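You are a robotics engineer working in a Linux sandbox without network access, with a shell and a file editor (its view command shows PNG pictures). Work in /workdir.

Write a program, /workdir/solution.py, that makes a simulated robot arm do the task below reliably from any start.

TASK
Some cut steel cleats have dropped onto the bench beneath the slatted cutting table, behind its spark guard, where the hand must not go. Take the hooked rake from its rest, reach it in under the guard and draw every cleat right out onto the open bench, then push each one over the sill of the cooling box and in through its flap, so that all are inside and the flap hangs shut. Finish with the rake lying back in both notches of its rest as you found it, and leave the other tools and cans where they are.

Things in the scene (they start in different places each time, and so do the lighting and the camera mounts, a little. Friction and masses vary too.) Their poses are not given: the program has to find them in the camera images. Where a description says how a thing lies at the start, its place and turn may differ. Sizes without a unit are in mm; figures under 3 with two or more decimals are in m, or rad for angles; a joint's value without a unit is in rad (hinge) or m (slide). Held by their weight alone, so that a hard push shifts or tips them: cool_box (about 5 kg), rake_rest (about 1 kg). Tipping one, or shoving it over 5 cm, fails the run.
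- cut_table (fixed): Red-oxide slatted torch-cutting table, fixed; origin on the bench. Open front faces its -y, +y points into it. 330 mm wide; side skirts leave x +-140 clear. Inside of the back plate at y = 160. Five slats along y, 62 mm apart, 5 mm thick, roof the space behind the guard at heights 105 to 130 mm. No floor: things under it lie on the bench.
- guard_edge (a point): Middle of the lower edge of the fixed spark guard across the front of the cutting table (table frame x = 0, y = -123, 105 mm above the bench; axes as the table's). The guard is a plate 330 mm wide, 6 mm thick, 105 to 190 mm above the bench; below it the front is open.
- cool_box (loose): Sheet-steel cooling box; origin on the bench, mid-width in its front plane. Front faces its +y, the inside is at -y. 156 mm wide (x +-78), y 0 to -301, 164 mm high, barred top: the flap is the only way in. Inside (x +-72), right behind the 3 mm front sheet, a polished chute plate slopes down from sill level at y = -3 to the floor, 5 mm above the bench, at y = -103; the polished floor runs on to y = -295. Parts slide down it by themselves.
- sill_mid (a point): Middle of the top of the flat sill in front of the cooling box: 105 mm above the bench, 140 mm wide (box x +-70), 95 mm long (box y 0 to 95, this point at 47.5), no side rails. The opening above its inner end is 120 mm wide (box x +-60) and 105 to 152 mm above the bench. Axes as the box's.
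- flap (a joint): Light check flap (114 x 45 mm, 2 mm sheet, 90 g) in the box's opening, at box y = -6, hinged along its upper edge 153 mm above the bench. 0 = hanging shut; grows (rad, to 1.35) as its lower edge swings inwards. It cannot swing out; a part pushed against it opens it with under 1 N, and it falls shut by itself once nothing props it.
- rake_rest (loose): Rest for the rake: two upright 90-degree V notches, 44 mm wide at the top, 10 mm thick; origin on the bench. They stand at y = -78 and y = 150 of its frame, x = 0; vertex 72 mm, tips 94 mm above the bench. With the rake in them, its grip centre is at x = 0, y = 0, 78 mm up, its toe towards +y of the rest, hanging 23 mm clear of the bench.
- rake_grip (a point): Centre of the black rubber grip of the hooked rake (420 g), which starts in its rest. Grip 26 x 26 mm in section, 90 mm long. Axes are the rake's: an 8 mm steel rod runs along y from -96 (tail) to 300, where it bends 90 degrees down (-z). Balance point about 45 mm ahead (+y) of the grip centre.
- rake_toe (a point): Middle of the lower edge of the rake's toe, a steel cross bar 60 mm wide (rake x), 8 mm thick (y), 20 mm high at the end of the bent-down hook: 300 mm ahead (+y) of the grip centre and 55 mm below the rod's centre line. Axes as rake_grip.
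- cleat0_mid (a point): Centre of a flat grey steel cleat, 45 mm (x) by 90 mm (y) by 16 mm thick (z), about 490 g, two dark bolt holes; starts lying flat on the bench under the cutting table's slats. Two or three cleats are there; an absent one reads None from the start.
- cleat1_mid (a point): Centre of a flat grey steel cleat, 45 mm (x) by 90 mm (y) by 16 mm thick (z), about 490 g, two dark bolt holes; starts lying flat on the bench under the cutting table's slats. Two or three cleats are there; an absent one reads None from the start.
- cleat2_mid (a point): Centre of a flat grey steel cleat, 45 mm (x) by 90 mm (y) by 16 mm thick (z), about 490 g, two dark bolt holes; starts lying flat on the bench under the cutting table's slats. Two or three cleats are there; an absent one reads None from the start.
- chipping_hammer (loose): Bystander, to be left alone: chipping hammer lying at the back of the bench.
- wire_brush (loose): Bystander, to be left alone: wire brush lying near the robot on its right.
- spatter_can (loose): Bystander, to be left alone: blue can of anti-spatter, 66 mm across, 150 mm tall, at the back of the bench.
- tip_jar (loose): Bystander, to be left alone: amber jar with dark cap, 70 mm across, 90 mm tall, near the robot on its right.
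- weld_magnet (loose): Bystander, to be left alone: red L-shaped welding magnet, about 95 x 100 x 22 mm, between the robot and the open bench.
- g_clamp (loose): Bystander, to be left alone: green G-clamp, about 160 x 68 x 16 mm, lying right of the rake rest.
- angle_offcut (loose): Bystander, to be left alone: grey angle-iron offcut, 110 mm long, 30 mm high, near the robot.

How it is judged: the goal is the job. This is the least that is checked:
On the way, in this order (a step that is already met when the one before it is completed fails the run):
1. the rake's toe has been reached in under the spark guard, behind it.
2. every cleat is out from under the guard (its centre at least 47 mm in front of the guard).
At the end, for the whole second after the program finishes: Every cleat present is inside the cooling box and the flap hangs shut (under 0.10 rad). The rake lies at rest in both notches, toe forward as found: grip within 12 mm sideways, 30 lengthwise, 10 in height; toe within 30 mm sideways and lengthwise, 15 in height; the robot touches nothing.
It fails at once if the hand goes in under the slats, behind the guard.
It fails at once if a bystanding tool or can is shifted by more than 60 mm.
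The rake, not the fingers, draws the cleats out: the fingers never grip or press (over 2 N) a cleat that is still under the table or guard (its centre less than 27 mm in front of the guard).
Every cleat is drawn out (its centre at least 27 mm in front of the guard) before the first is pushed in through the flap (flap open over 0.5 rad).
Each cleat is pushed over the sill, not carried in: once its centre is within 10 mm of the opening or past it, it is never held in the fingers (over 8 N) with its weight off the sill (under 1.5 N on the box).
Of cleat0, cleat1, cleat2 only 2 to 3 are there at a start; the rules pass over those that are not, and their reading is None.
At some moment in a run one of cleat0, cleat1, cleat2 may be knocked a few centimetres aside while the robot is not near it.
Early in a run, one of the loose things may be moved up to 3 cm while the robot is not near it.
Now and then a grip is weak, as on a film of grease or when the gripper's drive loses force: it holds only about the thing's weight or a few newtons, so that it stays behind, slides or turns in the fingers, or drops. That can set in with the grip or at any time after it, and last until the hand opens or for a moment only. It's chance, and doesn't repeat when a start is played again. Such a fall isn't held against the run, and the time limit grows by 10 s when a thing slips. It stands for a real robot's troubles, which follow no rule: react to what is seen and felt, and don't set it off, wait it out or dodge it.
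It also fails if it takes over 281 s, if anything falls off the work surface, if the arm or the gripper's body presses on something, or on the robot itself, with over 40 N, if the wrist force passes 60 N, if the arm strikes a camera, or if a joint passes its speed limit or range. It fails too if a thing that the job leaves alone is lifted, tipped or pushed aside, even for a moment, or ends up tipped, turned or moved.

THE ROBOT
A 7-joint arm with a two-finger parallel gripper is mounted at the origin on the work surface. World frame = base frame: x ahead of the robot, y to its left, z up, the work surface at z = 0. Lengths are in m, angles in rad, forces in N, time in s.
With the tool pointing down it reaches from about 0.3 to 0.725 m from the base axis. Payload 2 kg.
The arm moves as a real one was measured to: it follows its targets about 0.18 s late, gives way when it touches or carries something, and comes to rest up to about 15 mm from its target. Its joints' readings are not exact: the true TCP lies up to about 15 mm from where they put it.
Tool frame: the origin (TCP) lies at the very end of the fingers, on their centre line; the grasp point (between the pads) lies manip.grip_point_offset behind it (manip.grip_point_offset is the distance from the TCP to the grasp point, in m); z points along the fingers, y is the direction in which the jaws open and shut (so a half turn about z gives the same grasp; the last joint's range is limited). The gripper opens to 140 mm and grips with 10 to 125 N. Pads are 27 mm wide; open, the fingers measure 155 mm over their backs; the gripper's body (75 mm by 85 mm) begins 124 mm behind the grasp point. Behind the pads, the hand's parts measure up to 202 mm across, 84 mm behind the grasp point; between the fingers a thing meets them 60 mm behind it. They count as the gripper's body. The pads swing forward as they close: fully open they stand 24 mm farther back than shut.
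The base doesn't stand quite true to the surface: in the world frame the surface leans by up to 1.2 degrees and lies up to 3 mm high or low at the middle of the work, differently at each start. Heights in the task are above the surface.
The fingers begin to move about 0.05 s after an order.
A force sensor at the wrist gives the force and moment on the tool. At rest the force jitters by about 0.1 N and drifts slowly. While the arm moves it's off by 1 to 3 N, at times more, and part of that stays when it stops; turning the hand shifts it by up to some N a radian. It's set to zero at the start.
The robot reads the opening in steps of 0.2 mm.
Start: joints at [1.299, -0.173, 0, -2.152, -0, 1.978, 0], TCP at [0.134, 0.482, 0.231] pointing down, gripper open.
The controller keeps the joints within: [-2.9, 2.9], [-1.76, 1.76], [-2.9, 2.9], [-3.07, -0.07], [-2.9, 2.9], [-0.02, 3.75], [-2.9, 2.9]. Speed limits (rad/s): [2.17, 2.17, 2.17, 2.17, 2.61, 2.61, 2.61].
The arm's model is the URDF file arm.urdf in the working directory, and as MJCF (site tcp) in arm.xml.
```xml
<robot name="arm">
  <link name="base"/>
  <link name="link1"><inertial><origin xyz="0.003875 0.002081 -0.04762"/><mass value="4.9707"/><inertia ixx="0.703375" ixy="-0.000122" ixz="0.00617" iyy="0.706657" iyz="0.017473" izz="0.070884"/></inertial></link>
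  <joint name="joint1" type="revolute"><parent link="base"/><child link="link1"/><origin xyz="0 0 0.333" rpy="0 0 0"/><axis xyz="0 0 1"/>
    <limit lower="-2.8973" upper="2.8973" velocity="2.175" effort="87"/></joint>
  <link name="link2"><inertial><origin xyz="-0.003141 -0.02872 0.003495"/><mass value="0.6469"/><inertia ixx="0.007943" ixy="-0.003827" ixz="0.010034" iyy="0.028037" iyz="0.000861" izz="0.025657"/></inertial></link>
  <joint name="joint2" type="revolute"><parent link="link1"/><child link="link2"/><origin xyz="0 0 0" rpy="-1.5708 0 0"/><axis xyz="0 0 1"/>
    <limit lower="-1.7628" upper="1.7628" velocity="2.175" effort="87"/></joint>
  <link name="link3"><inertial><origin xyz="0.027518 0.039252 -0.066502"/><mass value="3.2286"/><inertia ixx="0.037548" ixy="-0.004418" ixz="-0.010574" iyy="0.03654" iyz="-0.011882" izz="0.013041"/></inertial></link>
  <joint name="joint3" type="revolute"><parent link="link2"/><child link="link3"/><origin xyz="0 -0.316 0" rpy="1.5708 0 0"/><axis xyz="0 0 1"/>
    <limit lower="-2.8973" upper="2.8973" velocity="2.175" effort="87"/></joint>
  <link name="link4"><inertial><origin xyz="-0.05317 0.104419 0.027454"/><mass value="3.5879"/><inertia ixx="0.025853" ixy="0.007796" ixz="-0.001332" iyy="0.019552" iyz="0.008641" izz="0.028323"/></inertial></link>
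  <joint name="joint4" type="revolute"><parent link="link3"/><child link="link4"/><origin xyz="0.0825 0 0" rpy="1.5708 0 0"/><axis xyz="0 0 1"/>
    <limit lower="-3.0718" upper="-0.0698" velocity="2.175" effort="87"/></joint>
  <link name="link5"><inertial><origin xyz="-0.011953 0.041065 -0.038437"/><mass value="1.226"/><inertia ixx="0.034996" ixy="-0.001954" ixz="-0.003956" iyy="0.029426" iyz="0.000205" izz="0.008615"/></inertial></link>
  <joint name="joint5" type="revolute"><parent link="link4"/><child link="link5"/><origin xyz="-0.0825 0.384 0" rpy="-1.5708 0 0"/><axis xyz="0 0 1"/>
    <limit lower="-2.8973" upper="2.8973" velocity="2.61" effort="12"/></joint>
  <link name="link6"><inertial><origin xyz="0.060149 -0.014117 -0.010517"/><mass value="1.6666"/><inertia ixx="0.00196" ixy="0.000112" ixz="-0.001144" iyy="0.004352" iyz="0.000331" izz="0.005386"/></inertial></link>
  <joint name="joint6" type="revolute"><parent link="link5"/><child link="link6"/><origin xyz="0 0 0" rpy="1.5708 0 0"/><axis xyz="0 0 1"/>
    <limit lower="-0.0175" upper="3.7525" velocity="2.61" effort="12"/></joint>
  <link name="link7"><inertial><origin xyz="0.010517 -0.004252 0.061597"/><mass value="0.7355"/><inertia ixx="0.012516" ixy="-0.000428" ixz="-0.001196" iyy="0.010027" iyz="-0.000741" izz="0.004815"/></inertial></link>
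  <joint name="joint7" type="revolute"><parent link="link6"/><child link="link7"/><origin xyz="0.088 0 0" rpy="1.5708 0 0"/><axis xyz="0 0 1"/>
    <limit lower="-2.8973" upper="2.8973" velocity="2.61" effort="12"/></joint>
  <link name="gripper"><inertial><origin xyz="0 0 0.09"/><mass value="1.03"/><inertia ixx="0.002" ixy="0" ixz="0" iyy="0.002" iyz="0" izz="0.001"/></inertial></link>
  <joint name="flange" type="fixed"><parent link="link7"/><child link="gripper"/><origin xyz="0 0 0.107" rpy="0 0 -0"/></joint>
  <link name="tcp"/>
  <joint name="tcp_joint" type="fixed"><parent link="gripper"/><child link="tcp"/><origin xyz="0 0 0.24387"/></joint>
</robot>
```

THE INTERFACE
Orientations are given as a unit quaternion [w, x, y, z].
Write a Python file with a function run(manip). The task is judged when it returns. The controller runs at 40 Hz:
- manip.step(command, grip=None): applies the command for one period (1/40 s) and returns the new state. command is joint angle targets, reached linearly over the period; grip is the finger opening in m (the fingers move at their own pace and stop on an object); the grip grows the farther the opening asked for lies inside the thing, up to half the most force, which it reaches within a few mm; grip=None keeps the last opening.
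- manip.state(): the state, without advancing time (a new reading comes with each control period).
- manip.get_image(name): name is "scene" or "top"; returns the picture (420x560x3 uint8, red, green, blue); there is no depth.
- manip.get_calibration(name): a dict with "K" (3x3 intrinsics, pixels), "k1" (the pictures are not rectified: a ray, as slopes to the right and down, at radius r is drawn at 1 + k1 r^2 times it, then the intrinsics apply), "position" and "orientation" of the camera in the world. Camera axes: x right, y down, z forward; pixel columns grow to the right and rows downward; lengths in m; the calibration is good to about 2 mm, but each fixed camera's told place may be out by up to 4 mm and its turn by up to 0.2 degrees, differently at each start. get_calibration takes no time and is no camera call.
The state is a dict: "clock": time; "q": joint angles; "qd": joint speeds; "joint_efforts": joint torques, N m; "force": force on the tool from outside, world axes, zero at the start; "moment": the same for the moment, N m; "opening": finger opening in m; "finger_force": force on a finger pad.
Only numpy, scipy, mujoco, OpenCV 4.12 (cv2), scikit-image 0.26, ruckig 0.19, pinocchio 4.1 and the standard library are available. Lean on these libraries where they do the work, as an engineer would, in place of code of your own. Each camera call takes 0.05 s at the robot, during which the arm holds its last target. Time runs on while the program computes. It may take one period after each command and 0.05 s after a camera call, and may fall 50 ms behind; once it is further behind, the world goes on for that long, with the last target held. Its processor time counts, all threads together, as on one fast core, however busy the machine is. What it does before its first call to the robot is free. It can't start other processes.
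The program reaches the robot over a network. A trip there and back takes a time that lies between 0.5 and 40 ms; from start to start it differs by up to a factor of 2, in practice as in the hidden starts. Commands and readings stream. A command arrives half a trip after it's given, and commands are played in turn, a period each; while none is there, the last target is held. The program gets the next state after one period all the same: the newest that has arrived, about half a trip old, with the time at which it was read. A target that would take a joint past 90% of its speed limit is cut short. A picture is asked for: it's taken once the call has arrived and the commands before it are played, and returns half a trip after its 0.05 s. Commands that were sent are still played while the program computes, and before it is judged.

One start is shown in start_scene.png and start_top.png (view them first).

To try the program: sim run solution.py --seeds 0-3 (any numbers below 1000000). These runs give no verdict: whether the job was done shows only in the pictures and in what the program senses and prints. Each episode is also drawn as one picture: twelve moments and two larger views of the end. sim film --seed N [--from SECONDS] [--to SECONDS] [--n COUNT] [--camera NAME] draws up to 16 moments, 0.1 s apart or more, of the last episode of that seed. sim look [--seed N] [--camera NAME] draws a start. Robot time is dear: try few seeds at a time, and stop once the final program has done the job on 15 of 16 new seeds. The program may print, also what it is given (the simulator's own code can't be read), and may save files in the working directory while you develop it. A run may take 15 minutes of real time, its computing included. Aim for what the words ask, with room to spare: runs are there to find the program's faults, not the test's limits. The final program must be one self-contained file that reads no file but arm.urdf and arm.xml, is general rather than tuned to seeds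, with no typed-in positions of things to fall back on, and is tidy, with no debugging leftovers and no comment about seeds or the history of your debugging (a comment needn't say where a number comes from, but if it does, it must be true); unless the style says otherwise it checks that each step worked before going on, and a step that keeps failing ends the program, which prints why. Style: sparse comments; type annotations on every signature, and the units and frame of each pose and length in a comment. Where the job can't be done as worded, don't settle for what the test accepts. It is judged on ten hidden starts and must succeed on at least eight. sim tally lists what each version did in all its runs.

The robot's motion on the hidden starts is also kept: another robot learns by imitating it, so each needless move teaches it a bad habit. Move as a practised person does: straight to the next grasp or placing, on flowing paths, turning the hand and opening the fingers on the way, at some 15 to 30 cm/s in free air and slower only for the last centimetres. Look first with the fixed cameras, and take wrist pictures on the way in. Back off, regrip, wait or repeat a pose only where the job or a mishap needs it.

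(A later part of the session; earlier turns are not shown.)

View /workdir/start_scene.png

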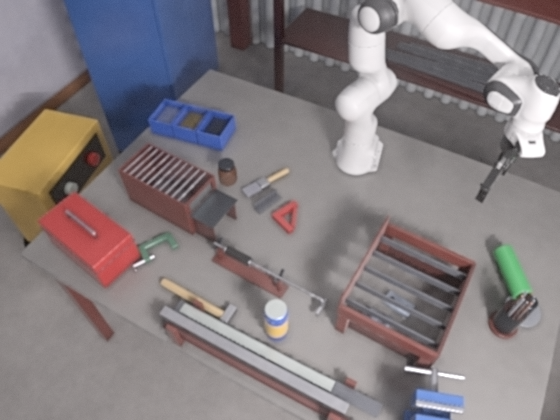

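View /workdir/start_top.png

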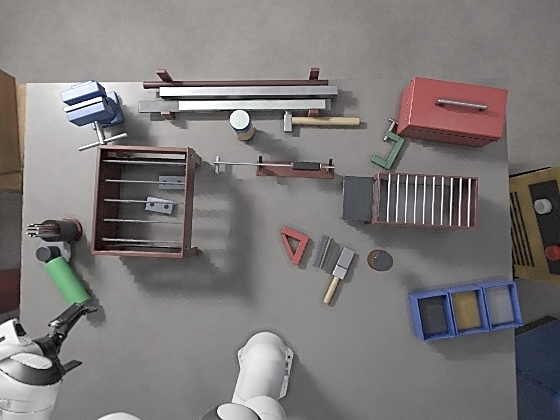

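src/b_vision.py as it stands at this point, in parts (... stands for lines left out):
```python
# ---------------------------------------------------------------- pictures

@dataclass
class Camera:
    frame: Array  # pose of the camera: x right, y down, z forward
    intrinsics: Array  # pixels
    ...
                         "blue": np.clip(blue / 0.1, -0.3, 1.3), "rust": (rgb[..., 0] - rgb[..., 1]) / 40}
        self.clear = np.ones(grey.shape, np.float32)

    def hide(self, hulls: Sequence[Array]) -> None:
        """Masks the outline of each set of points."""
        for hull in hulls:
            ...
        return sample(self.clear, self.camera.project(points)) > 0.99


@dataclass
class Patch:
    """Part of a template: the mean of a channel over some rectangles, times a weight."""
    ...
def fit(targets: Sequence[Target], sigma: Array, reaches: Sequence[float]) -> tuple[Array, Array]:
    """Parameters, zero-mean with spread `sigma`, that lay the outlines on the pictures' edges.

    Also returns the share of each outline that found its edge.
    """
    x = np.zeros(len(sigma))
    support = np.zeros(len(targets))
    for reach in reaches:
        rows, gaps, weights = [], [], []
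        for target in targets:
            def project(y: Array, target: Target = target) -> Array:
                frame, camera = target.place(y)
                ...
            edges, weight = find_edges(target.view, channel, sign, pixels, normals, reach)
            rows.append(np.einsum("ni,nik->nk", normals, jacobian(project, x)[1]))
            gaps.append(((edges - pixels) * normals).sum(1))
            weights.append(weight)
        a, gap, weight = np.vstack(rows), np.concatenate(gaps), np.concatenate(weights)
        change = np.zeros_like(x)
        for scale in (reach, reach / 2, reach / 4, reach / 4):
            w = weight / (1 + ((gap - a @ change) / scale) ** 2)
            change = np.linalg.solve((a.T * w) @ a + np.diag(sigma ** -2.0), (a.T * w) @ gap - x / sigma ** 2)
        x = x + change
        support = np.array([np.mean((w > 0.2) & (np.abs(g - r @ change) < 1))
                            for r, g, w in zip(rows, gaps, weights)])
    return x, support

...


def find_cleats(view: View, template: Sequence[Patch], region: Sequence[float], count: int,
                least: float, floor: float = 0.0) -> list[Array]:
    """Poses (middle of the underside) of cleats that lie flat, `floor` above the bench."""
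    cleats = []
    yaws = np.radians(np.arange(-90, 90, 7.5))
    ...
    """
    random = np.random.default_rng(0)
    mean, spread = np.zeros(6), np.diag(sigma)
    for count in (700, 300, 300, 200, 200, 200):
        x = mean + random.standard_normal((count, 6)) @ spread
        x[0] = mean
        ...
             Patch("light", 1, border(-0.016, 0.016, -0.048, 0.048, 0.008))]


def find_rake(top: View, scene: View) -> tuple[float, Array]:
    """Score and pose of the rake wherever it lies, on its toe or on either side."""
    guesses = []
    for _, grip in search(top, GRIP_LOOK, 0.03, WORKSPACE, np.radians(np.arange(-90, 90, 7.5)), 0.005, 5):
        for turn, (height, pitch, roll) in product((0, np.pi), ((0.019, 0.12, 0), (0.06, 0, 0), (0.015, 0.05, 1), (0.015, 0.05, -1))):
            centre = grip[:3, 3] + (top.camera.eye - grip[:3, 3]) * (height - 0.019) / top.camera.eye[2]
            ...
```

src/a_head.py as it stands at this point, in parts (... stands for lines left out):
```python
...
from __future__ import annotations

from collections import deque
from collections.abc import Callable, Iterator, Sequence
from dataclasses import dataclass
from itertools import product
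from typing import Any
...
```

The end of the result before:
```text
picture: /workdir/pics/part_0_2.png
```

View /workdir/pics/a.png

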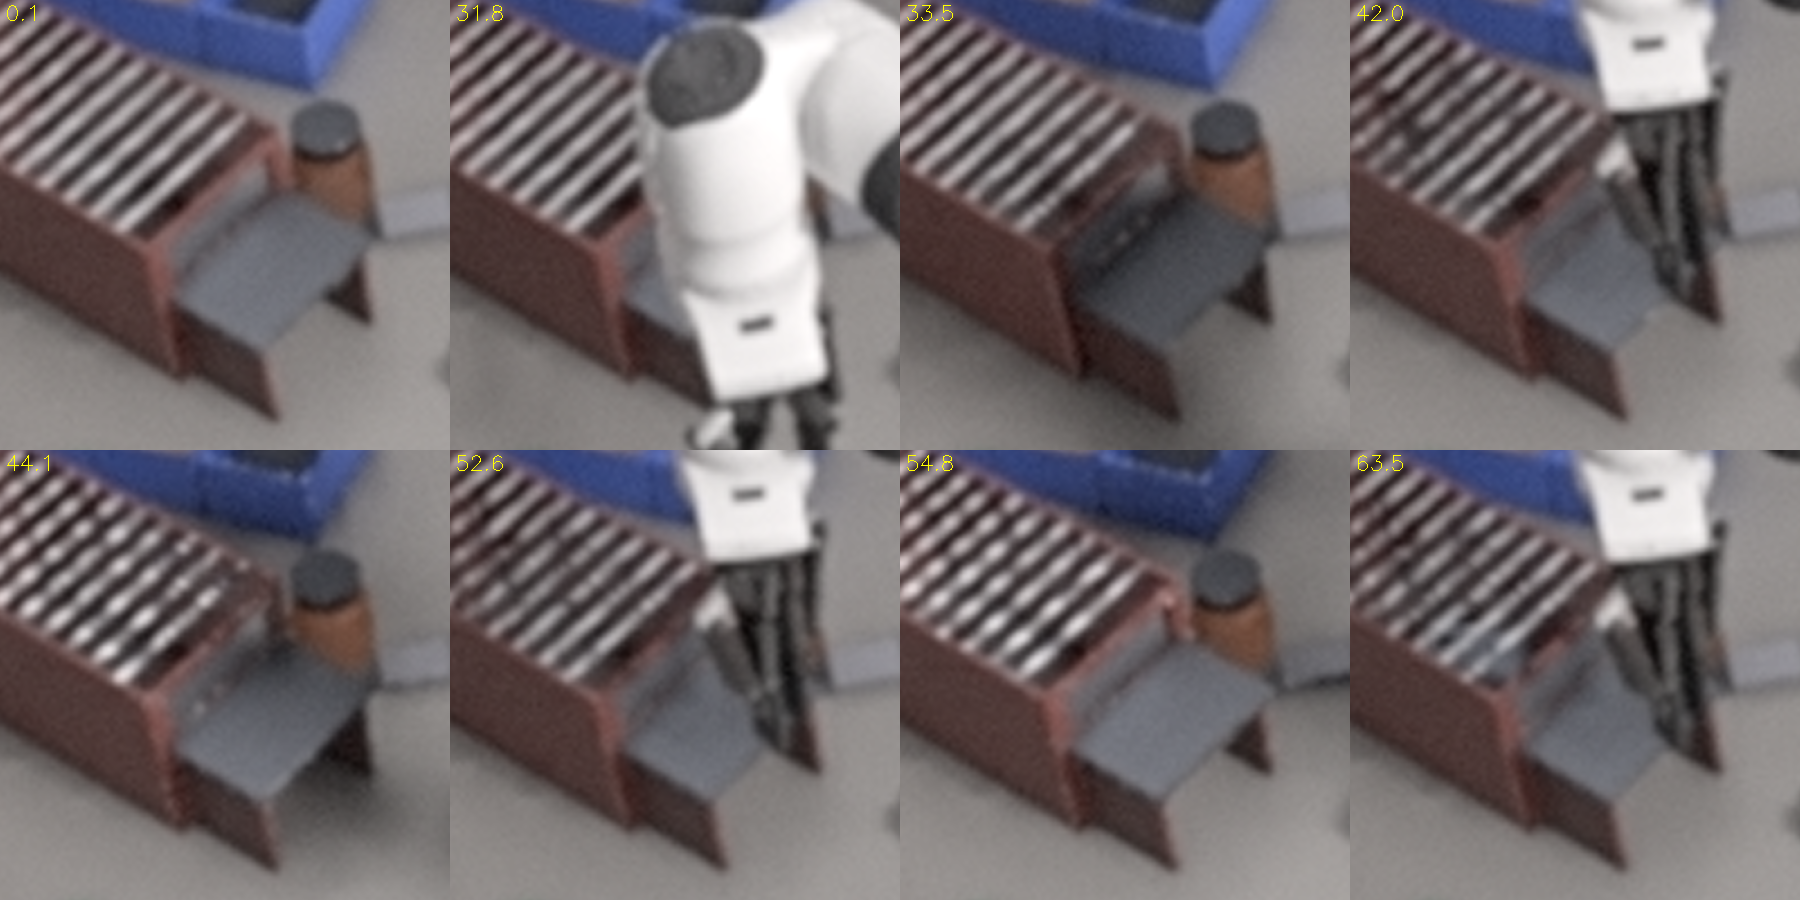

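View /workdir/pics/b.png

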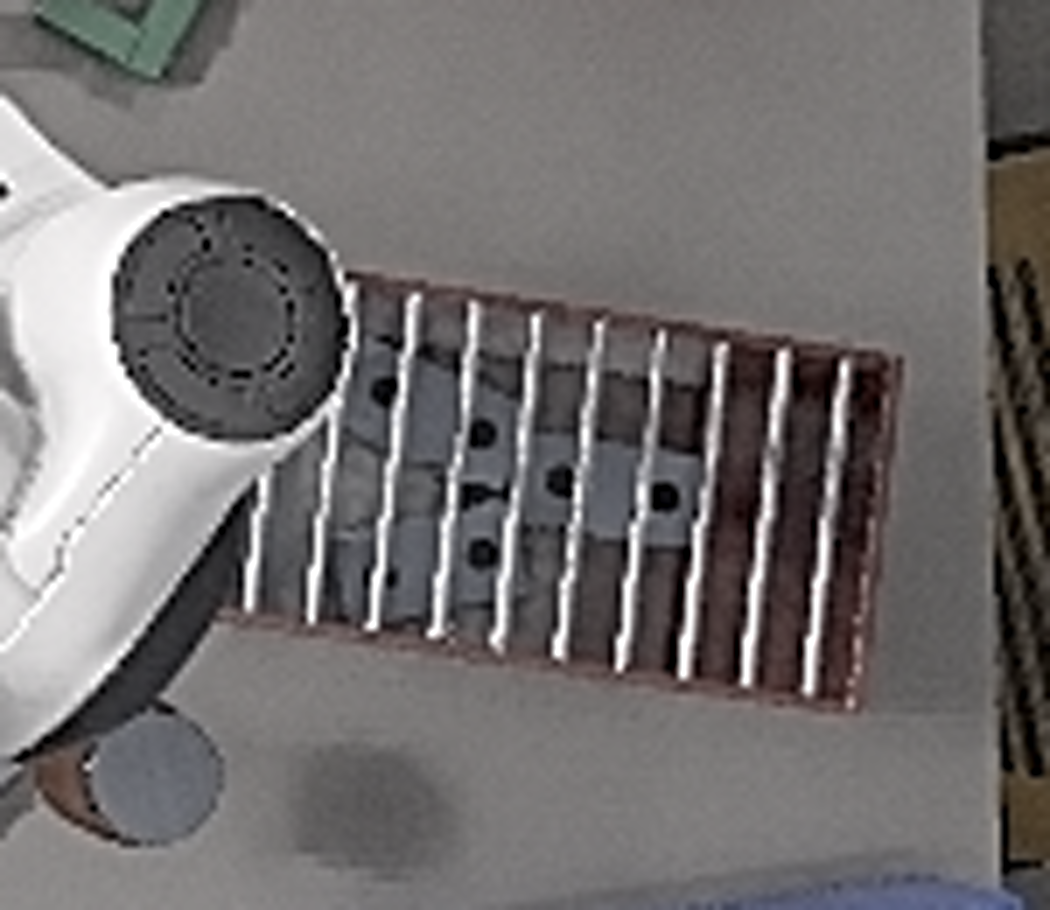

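```bash
cd /workdir; python - <<'E'
s=open("src/b_vision.py").read()
a=s.index("    def hide(self");b=s.index("@dataclass\nclass Patch")
s=s[:a]+'''    def without(self, hulls: Iterable[Array]) -> View:
        """The same picture with the outline of each set of points masked."""
        view = copy(self)
        view.clear = self.clear.copy()
        for hull in hulls:
            pixels = np.rint(self.camera.project(hull) * 8).astype(np.int32)
            cv2.fillConvexPoly(view.clear, cv2.convexHull(pixels), 0, shift=3)
        return view


'''+s[b:]
s=s.replace('''    Also returns the share of each outline that found its edge.''','''    Also returns the share of each outline's unhidden part that found its edge.''')
s=s.replace('''        rows, gaps, weights = [], [], []
''','''        rows, gaps, weights, visible = [], [], [], []
''').replace('''            weights.append(weight)
''','''            weights.append(weight)
            visible.append(max(sample(target.view.clear, pixels).sum(), 0.4 * len(pixels)))
''').replace('''np.array([np.mean((w > 0.2) & (np.abs(g - r @ change) < 1))
                            for r, g, w in zip(rows, gaps, weights)])''','''np.array([np.sum((w > 0.2) & (np.abs(g - r @ change) < 1))
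                            for r, g, w in zip(rows, gaps, weights)]) / visible''')
s=s.replace('''RIM = np''','''SILL_LOOK = [Patch("light", 1, [(-0.018, 0.018, -0.043, 0.043)]),
             Patch("light", -0.5, [(-0.036, -0.027, -0.04, 0.04)]), Patch("light", -0.5, [(0.027, 0.036, -0.04, 0.04)])]
RIM = np''')
s=s.replace('''least: float, floor: float = 0.0) -> list[Array]:
    """Poses (middle of the underside) of cleats that lie flat, `floor` above the bench."""''','''least: float, floor: float = 0.0) -> list[Array]:
    """Poses (middle of the underside) of cleats that lie flat, `floor` above the bench, best first."""''')
s=s.replace("for count in (700, 300, 300, 200, 200, 200):","for count in (600, 250, 200, 150, 150):")
open("src/b_vision.py","w").write(s)
s=open("src/a_head.py").read()
s=s.replace("Callable, Iterator, Sequence\n","Callable, Iterable, Sequence\nfrom copy import copy\n")
open("src/a_head.py","w").write(s)

s=open("src/d_task.py").read()
def rep(a,b,new):
    global s
    i=s.index(a);j=s.index(b,i+1);s=s[:i]+new+s[j:]
s=s.replace('''        self.hold: Array | None = None''','''        self.start_view = top
        self.drawn: list[Array] = []  # cleats out in the open; self.cleats holds those still to be drawn
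        self.hold: Array | None = None''')
s=s.replace('''        view.hide(self.arm.hulls())
        return view
''','''        return view.without(self.arm.hulls())

    def open_bench(self, view: View) -> View:
        return view.without([apply(self.table, corners(TABLE)).reshape(-1, 3), *apply(self.box, corners(BOX))])

    def between(self, radius: float) -> tuple[float, float, float, float]:
        """The region midway between the guard and the sill."""
        return around((self.table @ pose((0, GUARD_Y, 0)) + self.box @ pose((0, 0.095, 0))) / 2, radius)
''')
rep("        found = find_magnet(","        if found:",'''        view = self.open_bench(view).without(apply(self.rest, corners(REST * [1.3, 1.3, 1.1, 1.1, 1, 1])))
        found = find_magnet(view, self.between(0.26))
''')
rep("        yaws = yaw_of(frame) + np.linspace(-0.2","    def sight_rest",'''
        def refine(start: Array) -> tuple[float, Array]:
            target = Target(view, Outline.of(shape, start, view.camera, others=others),
                            lambda x: (start @ flat(*x), view.camera), ("rust", -1), fine)
            x, support = fit([target], np.array([0.004, 0.004, 0.03]), (3, 2.5, 1.25))
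            return float(support[0]), start @ flat(*x)
        support, near = refine(frame)
        guess = search(view, template, height, around(frame, 0.045), yaw_of(frame) + np.linspace(-0.2, 0.2, 9), 0.006)[0][1]
        if np.linalg.norm((guess - near)[:2, 3]) > 0.008 or support < 0.5:
            other_support, other = refine(guess)
            if other_support > support:
                support, near = other_support, other
        print("  reloc", len(shape), round(support, 2), ((near - frame)[:2, 3] * 1000).round(1), round(yaw_of(near) - yaw_of(frame), 3))
        moved = np.abs(apply(near, corners(shape)) - apply(frame, corners(shape))).max()
        return near if support > 0.4 and moved > 0.004 else frame

''')
s=s.replace("def relocate(self, views: Sequence[View],","def relocate(self, view: View,").replace("self.relocate([scene],","self.relocate(scene,").replace("unchanged if it cannot be made out","unchanged unless it is clearly elsewhere")
rep("        top.hide(apply(self.table","    def obstacles",'''        top = top.without(apply(self.table, corners(np.vstack([TABLE, SLATS]))))
        found = find_cleats(top, CLEAT_LOOK, around(self.table @ pose((0, -0.03, 0)), 0.15), 3, 0.45)
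        return [cleat for cleat in found if self.depth(cleat[:3, 3]) > -OUT]

    def sight_drawn(self, scene: View) -> None:
        """Updates the cleats in front of the guard; one that the hand hides is taken to lie where it did."""
        region = around(self.table @ pose((0, GUARD_Y - 0.08, 0)), 0.17)
        seen = [cleat for cleat in find_cleats(self.open_bench(scene), CLEAT_LOOK + DRILLED_LOOK, region, 3, 0.8)
                if self.depth(cleat[:3, 3]) < -0.04 and apart(cleat, self.cleats)]
        print("  drawn", np.array(find_cleats.dbg))
        hidden = [cleat for cleat in self.drawn if apart(cleat, seen) and (
            self.depth(cleat[:3, 3]) < -0.22 or sample(scene.clear, scene.camera.project(apply(cleat, CLEAT_POINTS))).mean() < 0.7)]
        self.drawn = seen + hidden

    def cleat_on_sill(self, view: View) -> list[Array]:
        view = view.without(apply(self.box, corners(np.array([[-0.078, 0.078, -0.3, -0.012, SILL, 0.164]]))))
        found = find_cleats(view, SILL_LOOK + DRILLED_LOOK, around(self.box @ pose((0, 0.045, 0)), 0.055), 1, 0.6, SILL)
        print("  on sill", np.array(find_cleats.dbg))
        return found

    def search_everywhere(self) -> None:
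        """Stands aside and looks for cleats under the table, on the whole bench and on the sill."""
        self.step_aside()
        top = self.look("top")
        self.cleats = self.cleats_by_table(top)
        region = self.between(0.32)
        lookalikes = find_cleats(self.open_bench(self.start_view), CLEAT_LOOK, region, 4, 0.3)
        bench = self.open_bench(top)
        drilled = find_cleats(bench, CLEAT_LOOK + DRILLED_LOOK, region, 3, 0.95)
        print("  everywhere", np.array(find_cleats.dbg))
        plain = [cleat for cleat in find_cleats(bench, CLEAT_LOOK, region, 5, 0.5)
                 if apart(cleat, drilled) and apart(cleat, lookalikes, 0.05)]
        print("  plain", np.array(find_cleats.dbg), len(plain))
        self.drawn = self.cleat_on_sill(top) + [cleat for cleat in drilled + plain if apart(cleat, self.cleats)]

''')
s=s.replace('''def sweep(''','''def apart(frame: Array, others: Iterable[Array], gap: float = 0.035) -> bool:
    return all(np.linalg.norm((frame - other)[:2, 3]) > gap for other in others)


def sweep(''')
rep("    def grasp(self","    def release",'''    def grasp(self, width: float) -> bool:
        """Closes on something `width` across; False, with the fingers open again, if no firm grip is had."""
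        arm = self.arm
        opening = arm.grip
        for _ in range(2):
            arm.pressing = True
            self.set_fingers(width - 0.015, 0.35)
            firm = arm.wait(0.5, lambda: arm.state["finger_force"] > 25)
            arm.wait(0.075)
            arm.pressing = False
            if firm and self.gripping(width):
                return True
            self.release(opening)
        return False

    def gripping(self, width: float) -> bool:
        return bool(-0.009 < self.arm.state["opening"] - width < 0.008)

''')
s=s.replace('''        return bool(abs(self.arm.state["opening"] - 0.026) > 0.007)''','''        return not self.gripping(0.026)''').replace('''        return bool(self.arm.state["opening"] < 0.039)''','''        return not self.gripping(0.045)''')
rep("    def carry_rake","    def check_hold",'''    def carry_rake(self, legs: Sequence[Leg], stop: bool = True, snagged: Callable[[], bool] | None = None) -> None:
        def trouble() -> bool:
            return self.rake_lost() or self.bumped() or bool(snagged and snagged())
        if self.arm.move(legs, self.toe_offset(), trouble) or (stop and self.arm.settle(trouble)):
            raise Mishap("the rake slipped" if self.rake_lost() else "the rake caught on something")

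''')
rep("        near, seen = track_rake((top","    def take_rake",'''
        def shift(frame: Array) -> float:
            return float(np.linalg.norm((frame @ TOE - expected @ TOE)[:3, 3]))
        score, seen = track_rake((top, scene), expected, sigma, 0.028)
        print("  hold", round(score, 2), ((seen @ TOE - expected @ TOE)[:3, 3] * 1000).round(1))
        if shift(seen) > 0.013 or score < 0.25:
            in_place, near = track_rake((top, scene), expected, (0.002, 0.003, 0.002, 0.01, 0.01, 0.01), 0.028)
            if in_place < max(score - 0.02, 0.25) or shift(near) > 0.013:
                self.hold = inv(tool) @ seen
                raise Mishap("the rake shifted in the fingers")

''')
rep("        if seated:\n            before","        tool = upright(rake)",'''        if seated:
            before = self.rest
            self.sight_rest(scene)
            rake = track_rake([scene], self.rest @ inv(before) @ rake, (0.002, 0.005, 0.0003, 0.001, 0.001, 0.004))[1]
''')
s=s.replace('''        self.travel([(tool, CAREFUL)])
        if not self.grasp(0.026):''','''        self.travel([(tool, CAREFUL)])
        self.unloaded = arm.felt()
        if not self.grasp(0.026):''')
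rep("        if seated:\n            self.carry_rake","    def flight",'''        print("  grasp", (held[:3, 3] * 1000).round(1))
        toe = self.toe()
        if abs(apply(inv(self.table), toe[:3, 3])[0]) < 0.16 and self.depth(toe[:3, 3]) > -0.025:
            self.withdraw()
            return
        self.carry_rake([(toe_pose(toe[:2, 3], CARRIED, yaw_of(toe), 0), CAREFUL)], stop=False)
        if arm.felt(5)[2] - self.unloaded[2] > -0.5 * RAKE_WEIGHT:
            arm.halt()
            raise Mishap("the rake stayed behind")

''')
s=s.replace('''ENTRY = 0.04''','''CARRIED = 0.073  # toe height at which the rod passes over the rest's notches
ENTRY = 0.04''')
s=s.replace('''        if self.depth(xy) < -ENTRY:
            self.carry_rake([(toe_pose(xy, max(height, toe[2, 3] + 0.03), heading, 0), CAREFUL)], stop=False)
            return
''','')
rep("    def next_stroke","    def put_rake_down",'''    def next_stroke(self) -> Stroke:
        """A stroke for the nearest cleat, or for another if that one is hemmed in."""
        here = (self.arm.goal() @ self.toe_offset())[:2, 3]
        facing = yaw_of(self.table)
        plans = []
        for cleat in sorted(self.cleats, key=lambda c: np.linalg.norm(self.entry_at(c[:2, 3], facing, 0)[:2, 3] - here)):
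            plans.append(self.plan_stroke(cleat, [other for other in self.cleats + self.drawn if other is not cleat]))
            if plans[-1][0] < 4:
                break
        cost, stroke = min(plans, key=lambda plan: plan[0])
        print("  stroke", round(cost, 2), [round(yaw_of(f) - yaw_of(self.table), 2) for f in stroke.draw], round(stroke.draw[-1][2, 1], 2))
        return stroke

    def draw(self, stroke: Stroke) -> None:
        arm = self.arm
        sideways = stroke.draw[0][:3, 0]
        hanging = arm.felt()[3:] @ sideways

        def snagged() -> bool:
            moments = np.array(arm.wrenches)[-13:, 3:] @ sideways - hanging
            return bool(moments.max() < -0.2 or moments[-2:].mean() < -0.8)
        self.carry_rake([(stroke.reach[0], CARRY)] + [(toe, 0.8 * CARRY) for toe in stroke.reach[1:]], False, snagged)
        arm.wait(0.15)
        for further in (0.0, 0.012):
            hook = stroke.draw[0] @ pose((0, further, 0))
            if further:
                self.carry_rake([(raised(stroke.draw[0], 0.026), CAREFUL), (raised(hook, 0.026), CAREFUL)])
            if not self.lower(hook, self.toe_offset(), lambda: arm.rise()[3:] @ sideways > 0.35):
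                raise Mishap("the rake gave way in the fingers")
            floor = self.toe()[2, 3]
            print("  toe touch", round(floor * 1000, 1))
            if floor < 0.011:
                self.carry_rake([(raised(toe, floor + 0.002), CAREFUL) for toe in stroke.draw], stop=False)
                arm.wait(0.3)
                self.carry_rake([(raised(stroke.leave, floor), CAREFUL)])
                return
        self.withdraw()
        arm.settle()

    def rake_out(self) -> None:
        """With the rake in hand, draws out every cleat that the hand cannot take where it lies."""
        if self.cleats:
            entry = self.next_stroke().reach[0]
            here = self.arm.goal() @ self.toe_offset()
            vias = self.crossing(here, entry) if here[2, 3] > 0.06 else []
            self.carry_rake([(toe, CARRY) for toe in (*vias, entry)])
        else:
            self.arm.settle()
        for strokes in range(2 * self.count + 2):
            top, scene = self.look("top"), self.look("scene")
            self.check_hold(top, scene)
            self.cleats = self.cleats_by_table(top)
            if strokes == 0 or not self.cleats:
                self.sight_rest(scene)
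                self.sight_box(scene)
            if not self.cleats:
                return
            self.sight_drawn(scene)
            self.draw(self.next_stroke())
        raise Failure("a cleat will not come out from under the guard")

    def stow_rake(self) -> Array:
        """Lays the rake in its notches and lets go; returns where it is then seen."""
        seat = self.rest @ SEATED @ TOE
        over = raised(seat, CARRIED - seat[2, 3])
        vias = self.crossing(over, self.arm.goal() @ self.toe_offset())[::-1]
        self.carry_rake([(toe, CARRY) for toe in (*vias, over)], stop=False)
        self.lower(seat, self.toe_offset(), self.pushed_up, 0.012)
        print("  stow", ((self.toe() - seat)[:3, 3] * 1000).round(1))
        self.release(0.07)
        rake = self.rise_and_see_seated()
        if rake is None:
            raise Mishap("the rake is not in its notches")
        return rake

    def rise_and_see_seated(self) -> Array | None:
        """Lifts the open hand; returns the rake's pose if it then lies in the notches."""
        self.travel([(raised(self.arm.goal(), 0.065), CARRY)])
        scene = self.look("scene")
        self.sight_rest(scene)
        self.sight_drawn(scene)
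        score, rake = track_rake([scene], self.rest @ SEATED, (0.002, 0.01, 0.001, 0.005, 0.01, 0.005))
        print("  seated", round(score, 2), ((inv(self.rest @ SEATED) @ rake)[:3, 3] * 1000).round(1))
        return rake if score > 0.4 else None

''')
rep("    def put_rake_down","    # ------------------------------------------------------------ the cleats",'''    def put_rake_down(self) -> None:
        """Lays a rake that is still between the fingers on what is below it, and opens them."""
        arm = self.arm
        if self.hold is not None and not self.rake_lost():
            toe = self.toe()
            place = self.rest @ SEATED @ TOE
            if not apart(toe @ inv(TOE), [self.rest], 0.02):
                self.lower(place, self.toe_offset(), self.pushed_up, 0.0)
            else:
                lying = [(3 * abs(turn) + 10 * on, toe_pose(toe[:2, 3] + on * ahead(yaw_of(toe)), 0, yaw_of(toe) + turn, -0.12))
                         for turn in np.linspace(-0.4, 0.4, 9) for on in (0, 0.03, 0.06)]
                table, *rest = self.obstacles()
                obstacles = [table] + [(frame, boxes, 0.035) for frame, boxes, _ in rest]
                place = cheapest(lying, lambda low: self.rake_danger([raised(low, 0.03), low], obstacles))[1]
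                tool = place @ inv(self.toe_offset())
                tool[2, 3] = max(tool[2, 3], 0.006)
                arm.move([(raised(tool, np.clip(arm.goal()[2, 3] - tool[2, 3], 0, 0.04)), CAREFUL)], until=self.bumped)
                self.lower(tool, NO_OFFSET, self.pushed_up, 0.0)
        self.release(0.06)

    def find_fallen_rake(self) -> tuple[Array, bool]:
        """Pose of the rake, and whether it lies in its notches."""
        if not apart(self.arm.goal(), [self.rest], 0.07) and (rake := self.rise_and_see_seated()) is not None:
            return rake, True
        self.step_aside()
        top, scene = self.look("top"), self.look("scene")
        self.sight_rest(top)
        score, rake = track_rake((top, scene), self.rest @ SEATED, (0.002, 0.012, 0.002, 0.005, 0.1, 0.005))
        if score > 0.6:
            return rake, True
        fixtures = [*apply(self.table, corners(np.vstack([TABLE, SLATS]))), *apply(self.box, corners(BOX))]
        score, rake = find_rake(top.without(fixtures), scene.without(fixtures), self.between(0.27))
        print("  fallen", round(score, 2), rake[:3, 3], rotvec_of(rake))
        if score < 0.35:
            raise Failure("cannot find the rake")
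        return rake, False

    def step_aside(self) -> None:
        """Takes the hand over the box, where it hides nothing on the open bench."""
        self.arm.move([(raised(self.arm.goal(), 0.04), CARRY)])
        aside = self.box @ pose((0, -0.1, 0.21)) @ HAND_DOWN
        aside[:2, 3] *= min(1.0, 0.65 / np.linalg.norm(aside[:2, 3]))
        self.travel(self.flight(aside))

    def use_rake(self) -> None:
        rake, seated, lost = self.rest @ SEATED, True, False
        for _ in range(6):
            try:
                if lost:
                    self.put_rake_down()
                    rake, seated = self.find_fallen_rake()
                lost = False
                self.take_rake(rake, seated)
                upright = self.roll == 0
                if upright:
                    self.rake_out()
                rake, seated, self.roll = self.stow_rake(), True, 0.0  # in the notches it swings toe down
                if upright and abs(apply(inv(self.rest), rake[:3, 3])[1]) < 0.016:
                    return
            except Mishap as mishap:
                print(f"{mishap}; taking it up again")
                lost = True
        raise Failure("the rake cannot be kept in hand")

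''')
s=s.replace("(0, -0.008, 0.008), (0, 0.2))]","(0, -0.008, 0.008), (0, 0.2, -0.2))]").replace("along, 0.004), (lean","along, 0.003), (lean")
rep("    def pick_cleat","SOLID_BOX =",'''    def choose_grasp(self) -> tuple[float, Array, Array, float]:
        """Cost, cleat, tool pose and opening; of equally easy cleats, the one that hides no other."""
        eye = self.cameras["scene"].eye
        plans = []
        for cleat in self.drawn:
            cost, (tool, opening) = self.plan_grasp(cleat, [other for other in self.drawn if other is not cleat])
            plans.append((cost - 0.5 * np.linalg.norm(cleat[:3, 3] - eye) - 100 * cleat[2, 3], cost, cleat, tool, opening))
        return min(plans, key=lambda plan: plan[0])[1:]

    def touch_down(self, tool: Array, floor: float) -> float:
        """Lowers the open hand until the fingers' ends touch; returns how far above `floor` they did."""
        arm = self.arm
        target = tool.copy()
        target[2, 3] = floor - pad_setback(arm.grip) + 0.002
        if not self.lower(target, NO_OFFSET, self.pushed_up):
            return -np.inf
        return float(arm.tool()[2, 3] + pad_setback(arm.state["opening"]) - 0.0135 * abs(tool[2, 0]) - floor)

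    def part_cleats(self, cleat: Array) -> None:
        """Drags a cleat away from its nearest neighbour with the fingers' ends on its top."""
        arm = self.arm
        neighbour = min((c for c in self.drawn if c is not cleat), key=lambda c: np.linalg.norm((c - cleat)[:2, 3]))
        away = -np.sign(apply(inv(cleat), neighbour[:3, 3])[0]) * cleat[:3, 0]
        tool = flat(*cleat[:2, 3], wrap(yaw_of(cleat) + 0.45, np.pi) - 0.45) @ HAND_DOWN
        arm.grip = 0.012
        self.travel(self.flight(raised(tool, 0.05)))
        self.touch_down(tool, 0.016)
        arm.pressing = True
        pressed = raised(arm.goal(), -0.012)
        arm.move([(pressed, 0.06), (pose(0.04 * away) @ pressed, 0.06)])
        arm.wait(0.3)
        self.travel([(raised(arm.goal(), 0.065), CARRY)])
        arm.pressing = False

    def pick_cleat(self) -> Array | None:
        """Grasps one of the drawn cleats; returns its pose in the tool frame, or None if it had to be freed first."""
        arm = self.arm
        cost, cleat, tool, arm.grip = self.choose_grasp()
        for _ in range(3):
            self.travel(self.flight(raised(tool, 0.05)))
            scene = self.look("scene")
            self.sight_fingers(scene, 2.5)
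            if cleat[2, 3] > 0:
                break
            self.sight_drawn(scene)
            if not self.drawn:
                raise Mishap("the cleat is gone")
            planned = tool
            cost, cleat, tool, arm.grip = self.choose_grasp()
            print("  pick", round(cost, 2), ((tool - planned)[:2, 3] * 1000).round(1), arm.grip)
            if not apart(tool, [planned], 0.012):
                break
        if cost > 4 and not apart(cleat, [c for c in self.drawn if c is not cleat], 0.062):
            self.part_cleats(cleat)
            self.sight_drawn(self.look("scene"))
            return None
        self.sight_box(scene)
        self.unloaded = arm.felt()
        gap = self.touch_down(tool, cleat[2, 3])
        print("  touch", round(gap * 1000, 1))
        if abs(gap) > 0.011:
            raise Mishap("the fingers did not reach down beside the cleat")
        arm.learn(lambda frame: frame[2:3, 3], arm.tool()[2:3, 3] - gap, 0.001)
        arm.move([(tool, CAREFUL)])
        arm.wait(0.075)
        if not self.grasp(0.045):
            raise Mishap("no firm grip on the cleat")
        self.drawn = [other for other in self.drawn if other is not cleat]
        held = inv(arm.tool()) @ flat(*cleat[:2, 3], yaw_of(tool @ HAND_DOWN), cleat[2, 3])
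        held[1, 3] = 0
        arm.load = np.r_[CLEAT_WEIGHT, held[:3, 3]]
        return held

    def set_on_sill(self, held: Array) -> None:
        arm = self.arm
        start = arm.goal() @ held
        x, y, z = apply(inv(self.box), start[:3, 3])
        place = self.box @ pose((0, ON_SILL, SILL))
        before = self.box @ pose((0, 0.17, SILL + 0.035))
        if z > SILL / 2:
            path = [pose(self.box[:3, 1] * max(0.0, ON_SILL - y)) @ raised(start, 0.015)]
        elif y > 0.3:
            path = [raised(start, 0.04), before]
        else:
            clear = pose(self.box[:3, 1] * max(0.0, 0.17 - y) * (abs(x) < 0.13)) @ raised(start, 0.01)
            path = [clear, raised(clear, SILL + 0.025)]

        def trouble() -> bool:
            return self.cleat_lost() or self.bumped()
        legs = [(frame, FAST if frame is before else CARRY) for frame in (*path, raised(place, 0.028))]
        landed = not arm.move(legs, held, trouble) and self.lower(place, held, lambda: self.pushed_up() or self.cleat_lost())
        miss = (inv(place) @ arm.tool() @ held)[:3, 3]
        print("  sill", (miss * 1000).round(1))
        landed = landed and not self.cleat_lost() and np.linalg.norm(miss) < 0.012
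        self.release(0.06)
        if not landed:
            raise Mishap("the cleat slipped")

    def push_in(self, x: float, y: float, height: float) -> None:
        """Pushes the cleat centred at (x, y) of the box frame through the flap, the fingers' ends at `height`."""
        arm = self.arm

        def at(along: float, lift: float = 0.0) -> Array:
            return self.box @ pose((x, along, height + lift)) @ HAND_DOWN
        for behind in (y + 0.07, y + 0.095):
            arm.move([(at(behind), CAREFUL)])
            arm.wait(0.3)
            arm.grip = 0.022
            if arm.wait(0.4, lambda: arm.state["opening"] < 0.036):
                break
            self.release(0.06)
        drag = []

        def jammed() -> bool:
            drag.append((arm.felt()[3:] - self.unloaded[3:]) @ self.box[:3, 0])
            return bool(np.linalg.norm(arm.felt()[:3] - self.unloaded[:3]) > 10)
        stuck = arm.move([(at(0.026), 0.1)], until=jammed) or arm.wait(0.3, jammed)
        print("  drag", np.array(drag)[::3].round(2))
        arm.move([(at(0.11, 0.035), CARRY)])
        if stuck:
            raise Mishap("the cleat jammed in the opening")
        if np.sum(np.array(drag) > 0.15) < 10:
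            raise Mishap("no cleat was felt on the sill")

    def box_one(self) -> bool:
        """One try at getting a cleat into the box; False if a cleat only had to be freed."""
        for cleat in self.drawn:
            x, y, z = (inv(self.box) @ cleat)[:3, 3]
            turn = wrap(yaw_of(cleat) - yaw_of(self.box), np.pi)
            if z > SILL / 2 and (y < 0.02 or abs(x) + 0.08 * abs(turn) < 0.022):
                self.drawn = [other for other in self.drawn if other is not cleat]
                self.arm.grip = 0.022
                self.arm.move(self.flight(self.box @ pose((x, y + 0.08, SILL + 0.045)) @ HAND_DOWN))
                self.push_in(x - 0.045 * np.sin(turn), y + 0.005, SILL + 0.005)
                return True
        held = self.pick_cleat()
        if held is None:
            return False
        self.set_on_sill(held)
        self.push_in(0.0, ON_SILL, float(np.clip(self.arm.tool()[2, 3], SILL - 0.002, SILL + 0.007)) + 0.002)
        return True

    def box_cleats(self) -> None:
        inside, unsure = 0, False
        for _ in range(2 * self.count + 6):
            try:
                if inside >= self.count and not unsure:
                    self.arm.settle()
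                    scene = self.look("scene")
                    self.sight_drawn(scene)
                    if not self.drawn and not self.cleat_on_sill(scene):
                        return
                    unsure = True
                if unsure or not self.drawn:
                    self.search_everywhere()
                    unsure = False
                    if any(self.depth(cleat[:3, 3]) > -0.05 for cleat in self.cleats):
                        self.use_rake()
                    self.drawn, self.cleats = self.drawn + self.cleats, []
                    if not self.drawn:
                        if inside < self.count:
                            print(f"only {inside} of {self.count} cleats were felt to go in, but none is seen outside")
                        return
                inside += self.box_one()
            except Mishap as mishap:
                print(f"{mishap}; looking again")
                unsure = True
        raise Failure("the cleats cannot be got into the box")


''')
open("src/d_task.py","w").write(s)
s=open("src/b_vision.py").read()
s=s.replace("def find_rake(top: View, scene: View)","def find_rake(top: View, scene: View, region: Sequence[float])").replace("GRIP_LOOK, 0.03, WORKSPACE","GRIP_LOOK, 0.03, region")
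open("src/b_vision.py","w").write(s)
E
sh build.sh; sh go.sh 1 0 9
```

```text
seed 1: stopped at 29.26 s: the force at the wrist passed 60 N (29.26 s, 3.34 s of it while the program computed)
  peaks (forces smoothed over 0.04 s; joint_speed as a share of its limit): {'wrist_N': 61.47, 'joint_speed': 0.8}
  printed:
    4.2   reloc 1 1.0 [-0.  -0.1] 0.004
    5.7   grasp [  3.8  27.7 -14.8]
    6.4   stroke 1.47 [-0.15, -0.15, -0.15] -0.21
    7.6   hold 0.56 [-3.8  2.4  0.9]
    7.6   reloc 1 1.0 [-1.8 -0.4] 0.006
    7.7   reloc 4 0.53 [ 0.8 -0.7] -0.005
    7.7   drawn [1.223 0.518 0.436]
    8.1   stroke 1.45 [-0.15, -0.15, -0.15] -0.21
    9.1 the rake caught on something; taking it up again
    13.4   reloc 1 0.94 [-2.3  0.6] 0.004
    14.1   fallen 0.7 [ 0.502 -0.051  0.025] [ 0.13   0.101 -0.282]
    17.6   grasp [  2.   28.3 -14.9]
    19.3   stroke 1.45 [-0.15, -0.15, -0.15] -0.21
    20.5   hold 0.56 [-5.8  5.3  2.8]
    20.5   reloc 1 1.0 [-2.1 -0. ] 0.004
    20.6   reloc 4 0.53 [ 0.3 -1. ] -0.005
    20.6   drawn [1.218 0.528 0.421]
    20.9   stroke 1.43 [-0.15, -0.15, -0.15] -0.21
    22.0 the rake caught on something; taking it up again
    26.2   reloc 1 0.96 [-2.4  1. ] -0.001
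    26.7   fallen 0.57 [0.803 0.057 0.017] [ 0.419  1.501 -0.258]
seed 1 drawn, picture: /workdir/pics/film_17_1.png
seed 0: ran (39.06 s, 2.74 s of it while the program computed)
  peaks (forces smoothed over 0.04 s; joint_speed as a share of its limit): {'wrist_N': 8.0, 'joint_speed': 0.41}
  printed:
    4.2   reloc 1 0.97 [-0.6 -1.7] 0.002
    5.7   grasp [  3.1  28.2 -14.3]
    6.2   stroke 0.06 [0.0, 0.0, 0.0] -0.21
    7.9   hold 0.48 [-3.4 -1.6  2.4]
    7.9   reloc 1 1.0 [-2.  -1.7] 0.004
    8.0   reloc 4 0.7 [0.1 0.5] -0.002
    8.0   drawn [0.504 0.394 0.347]
    8.0   stroke 0.06 [0.0, 0.0, 0.0] -0.21
    9.1 the rake caught on something; taking it up again
    12.9   reloc 1 0.94 [-1.1  0.5] 0.003
    13.4   fallen 0.63 [ 0.48  -0.033  0.019] [ 0.174  0.059 -0.07 ]
    17.1   grasp [  2.8  27.8 -12.8]
    18.5   stroke 0.06 [0.0, 0.0, 0.0] -0.21
    19.2   hold 0.46 [-3.3  9.2  3.7]
    19.2   reloc 1 0.97 [-2.2 -1.6] -0.001
    19.3   reloc 4 0.72 [0.1 0.3] -0.002
    19.3   drawn [0.495 0.394 0.358]
    19.3   stroke 0.06 [0.0, 0.0, 0.0] -0.21
    20.5 the rake caught on something; taking it up again
    24.4   reloc 1 0.94 [-1.   0.4] 0.003
    25.0   fallen 0.53 [ 0.48  -0.031  0.014] [0.147 1.536 0.061]
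    28.6   grasp [ 3.6 28.6 -7.8]
    32.6   stow [ 3.1 -0.7 -7.5]
    33.8   reloc 1 0.97 [-2.3 -1.2] 0.002
    33.8   drawn [0.536 0.425 0.241]
    33.9   seated 0.33 [ 4.3 20.7 -0.5]
    33.9 the rake is not in its notches; taking it up again
    35.0   reloc 1 0.91 [-1.7 -0.7] 0.008
    35.0   drawn [0.546 0.413 0.234]
    35.1   seated 0.29 [ 5.4 20.9 -0.6]
    37.1   reloc 1 0.88 [-1.4 -0.3] -0.002
    37.7   fallen 0.3 [ 0.328 -0.248  0.035] [ 0.127 -0.169 -1.505]
    37.7 stopped: cannot find the rake
seed 0 drawn, picture: /workdir/pics/film_18_0.png
seed 9: ran (39.58 s, 2.4 s of it while the program computed)
  peaks (forces smoothed over 0.04 s; joint_speed as a share of its limit): {'wrist_N': 5.33, 'joint_speed': 0.34}
  printed:
    4.0   reloc 1 0.97 [-0.9  1.9] 0.003
    5.5   grasp [  2.3  28.5 -14.9]
    6.0   stroke 0.01 [0.0, 0.0, -0.0] -0.04
    7.5   hold 0.54 [0.8 2.1 3.9]
    7.5   reloc 1 0.94 [-2.1  0.8] -0.001
    7.6   reloc 4 0.75 [-0.5  0.2] -0.001
    7.6   drawn [0.382 0.327 0.268]
    7.6   stroke 0.01 [0.0, 0.0, -0.0] -0.04
    10.2   toe touch 0.5
    13.6   hold 0.47 [-2.1 -0.6  1.4]
    13.6   drawn [1.019 0.39  0.27 ]
    13.7   stroke 0.71 [-0.05, -0.05, -0.05] -0.04
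    16.7   toe touch 1.0
    19.9   hold 0.5 [2.1 1.9 2.7]
    19.9   drawn [1.232 1.005 0.368]
    20.1   stroke 0.72 [0.0, 0.0, -0.0] -0.04
    21.5   toe touch -0.0
    23.0   hold 0.48 [-0.3  5.7 -0.3]
    23.0   drawn [1.186 0.985 0.376]
    23.2   stroke 0.69 [0.0, 0.0, -0.0] -0.04
    24.5   toe touch 0.1
    26.1   hold 0.51 [-0.5  0.3  1.3]
    26.1   drawn [1.216 0.999 0.365]
    26.2   stroke 0.69 [0.0, 0.0, -0.0] -0.04
    27.6   toe touch 0.0
    29.1   hold 0.52 [0.1 1.3 1.4]
    29.1   drawn [1.213 0.998 0.369]
    29.3   stroke 0.69 [0.0, 0.0, -0.0] -0.04
    30.7   toe touch 0.2
    32.3   hold 0.5 [-0.8 -0.1 -0.1]
    32.3   drawn [1.206 1.01  0.37 ]
    32.5   stroke 0.69 [0.0, 0.0, -0.0] -0.04
    33.8   toe touch -0.0
    35.4   hold 0.5 [-1.1  0.5  1. ]
    35.4   drawn [1.207 0.999 0.371]
    35.5   stroke 0.69 [0.0, 0.0, -0.0] -0.04
    36.9   toe touch -0.0
    38.2 stopped: a cleat will not come out from under the guard
seed 9 drawn, picture: /workdir/pics/film_19_9.png
```

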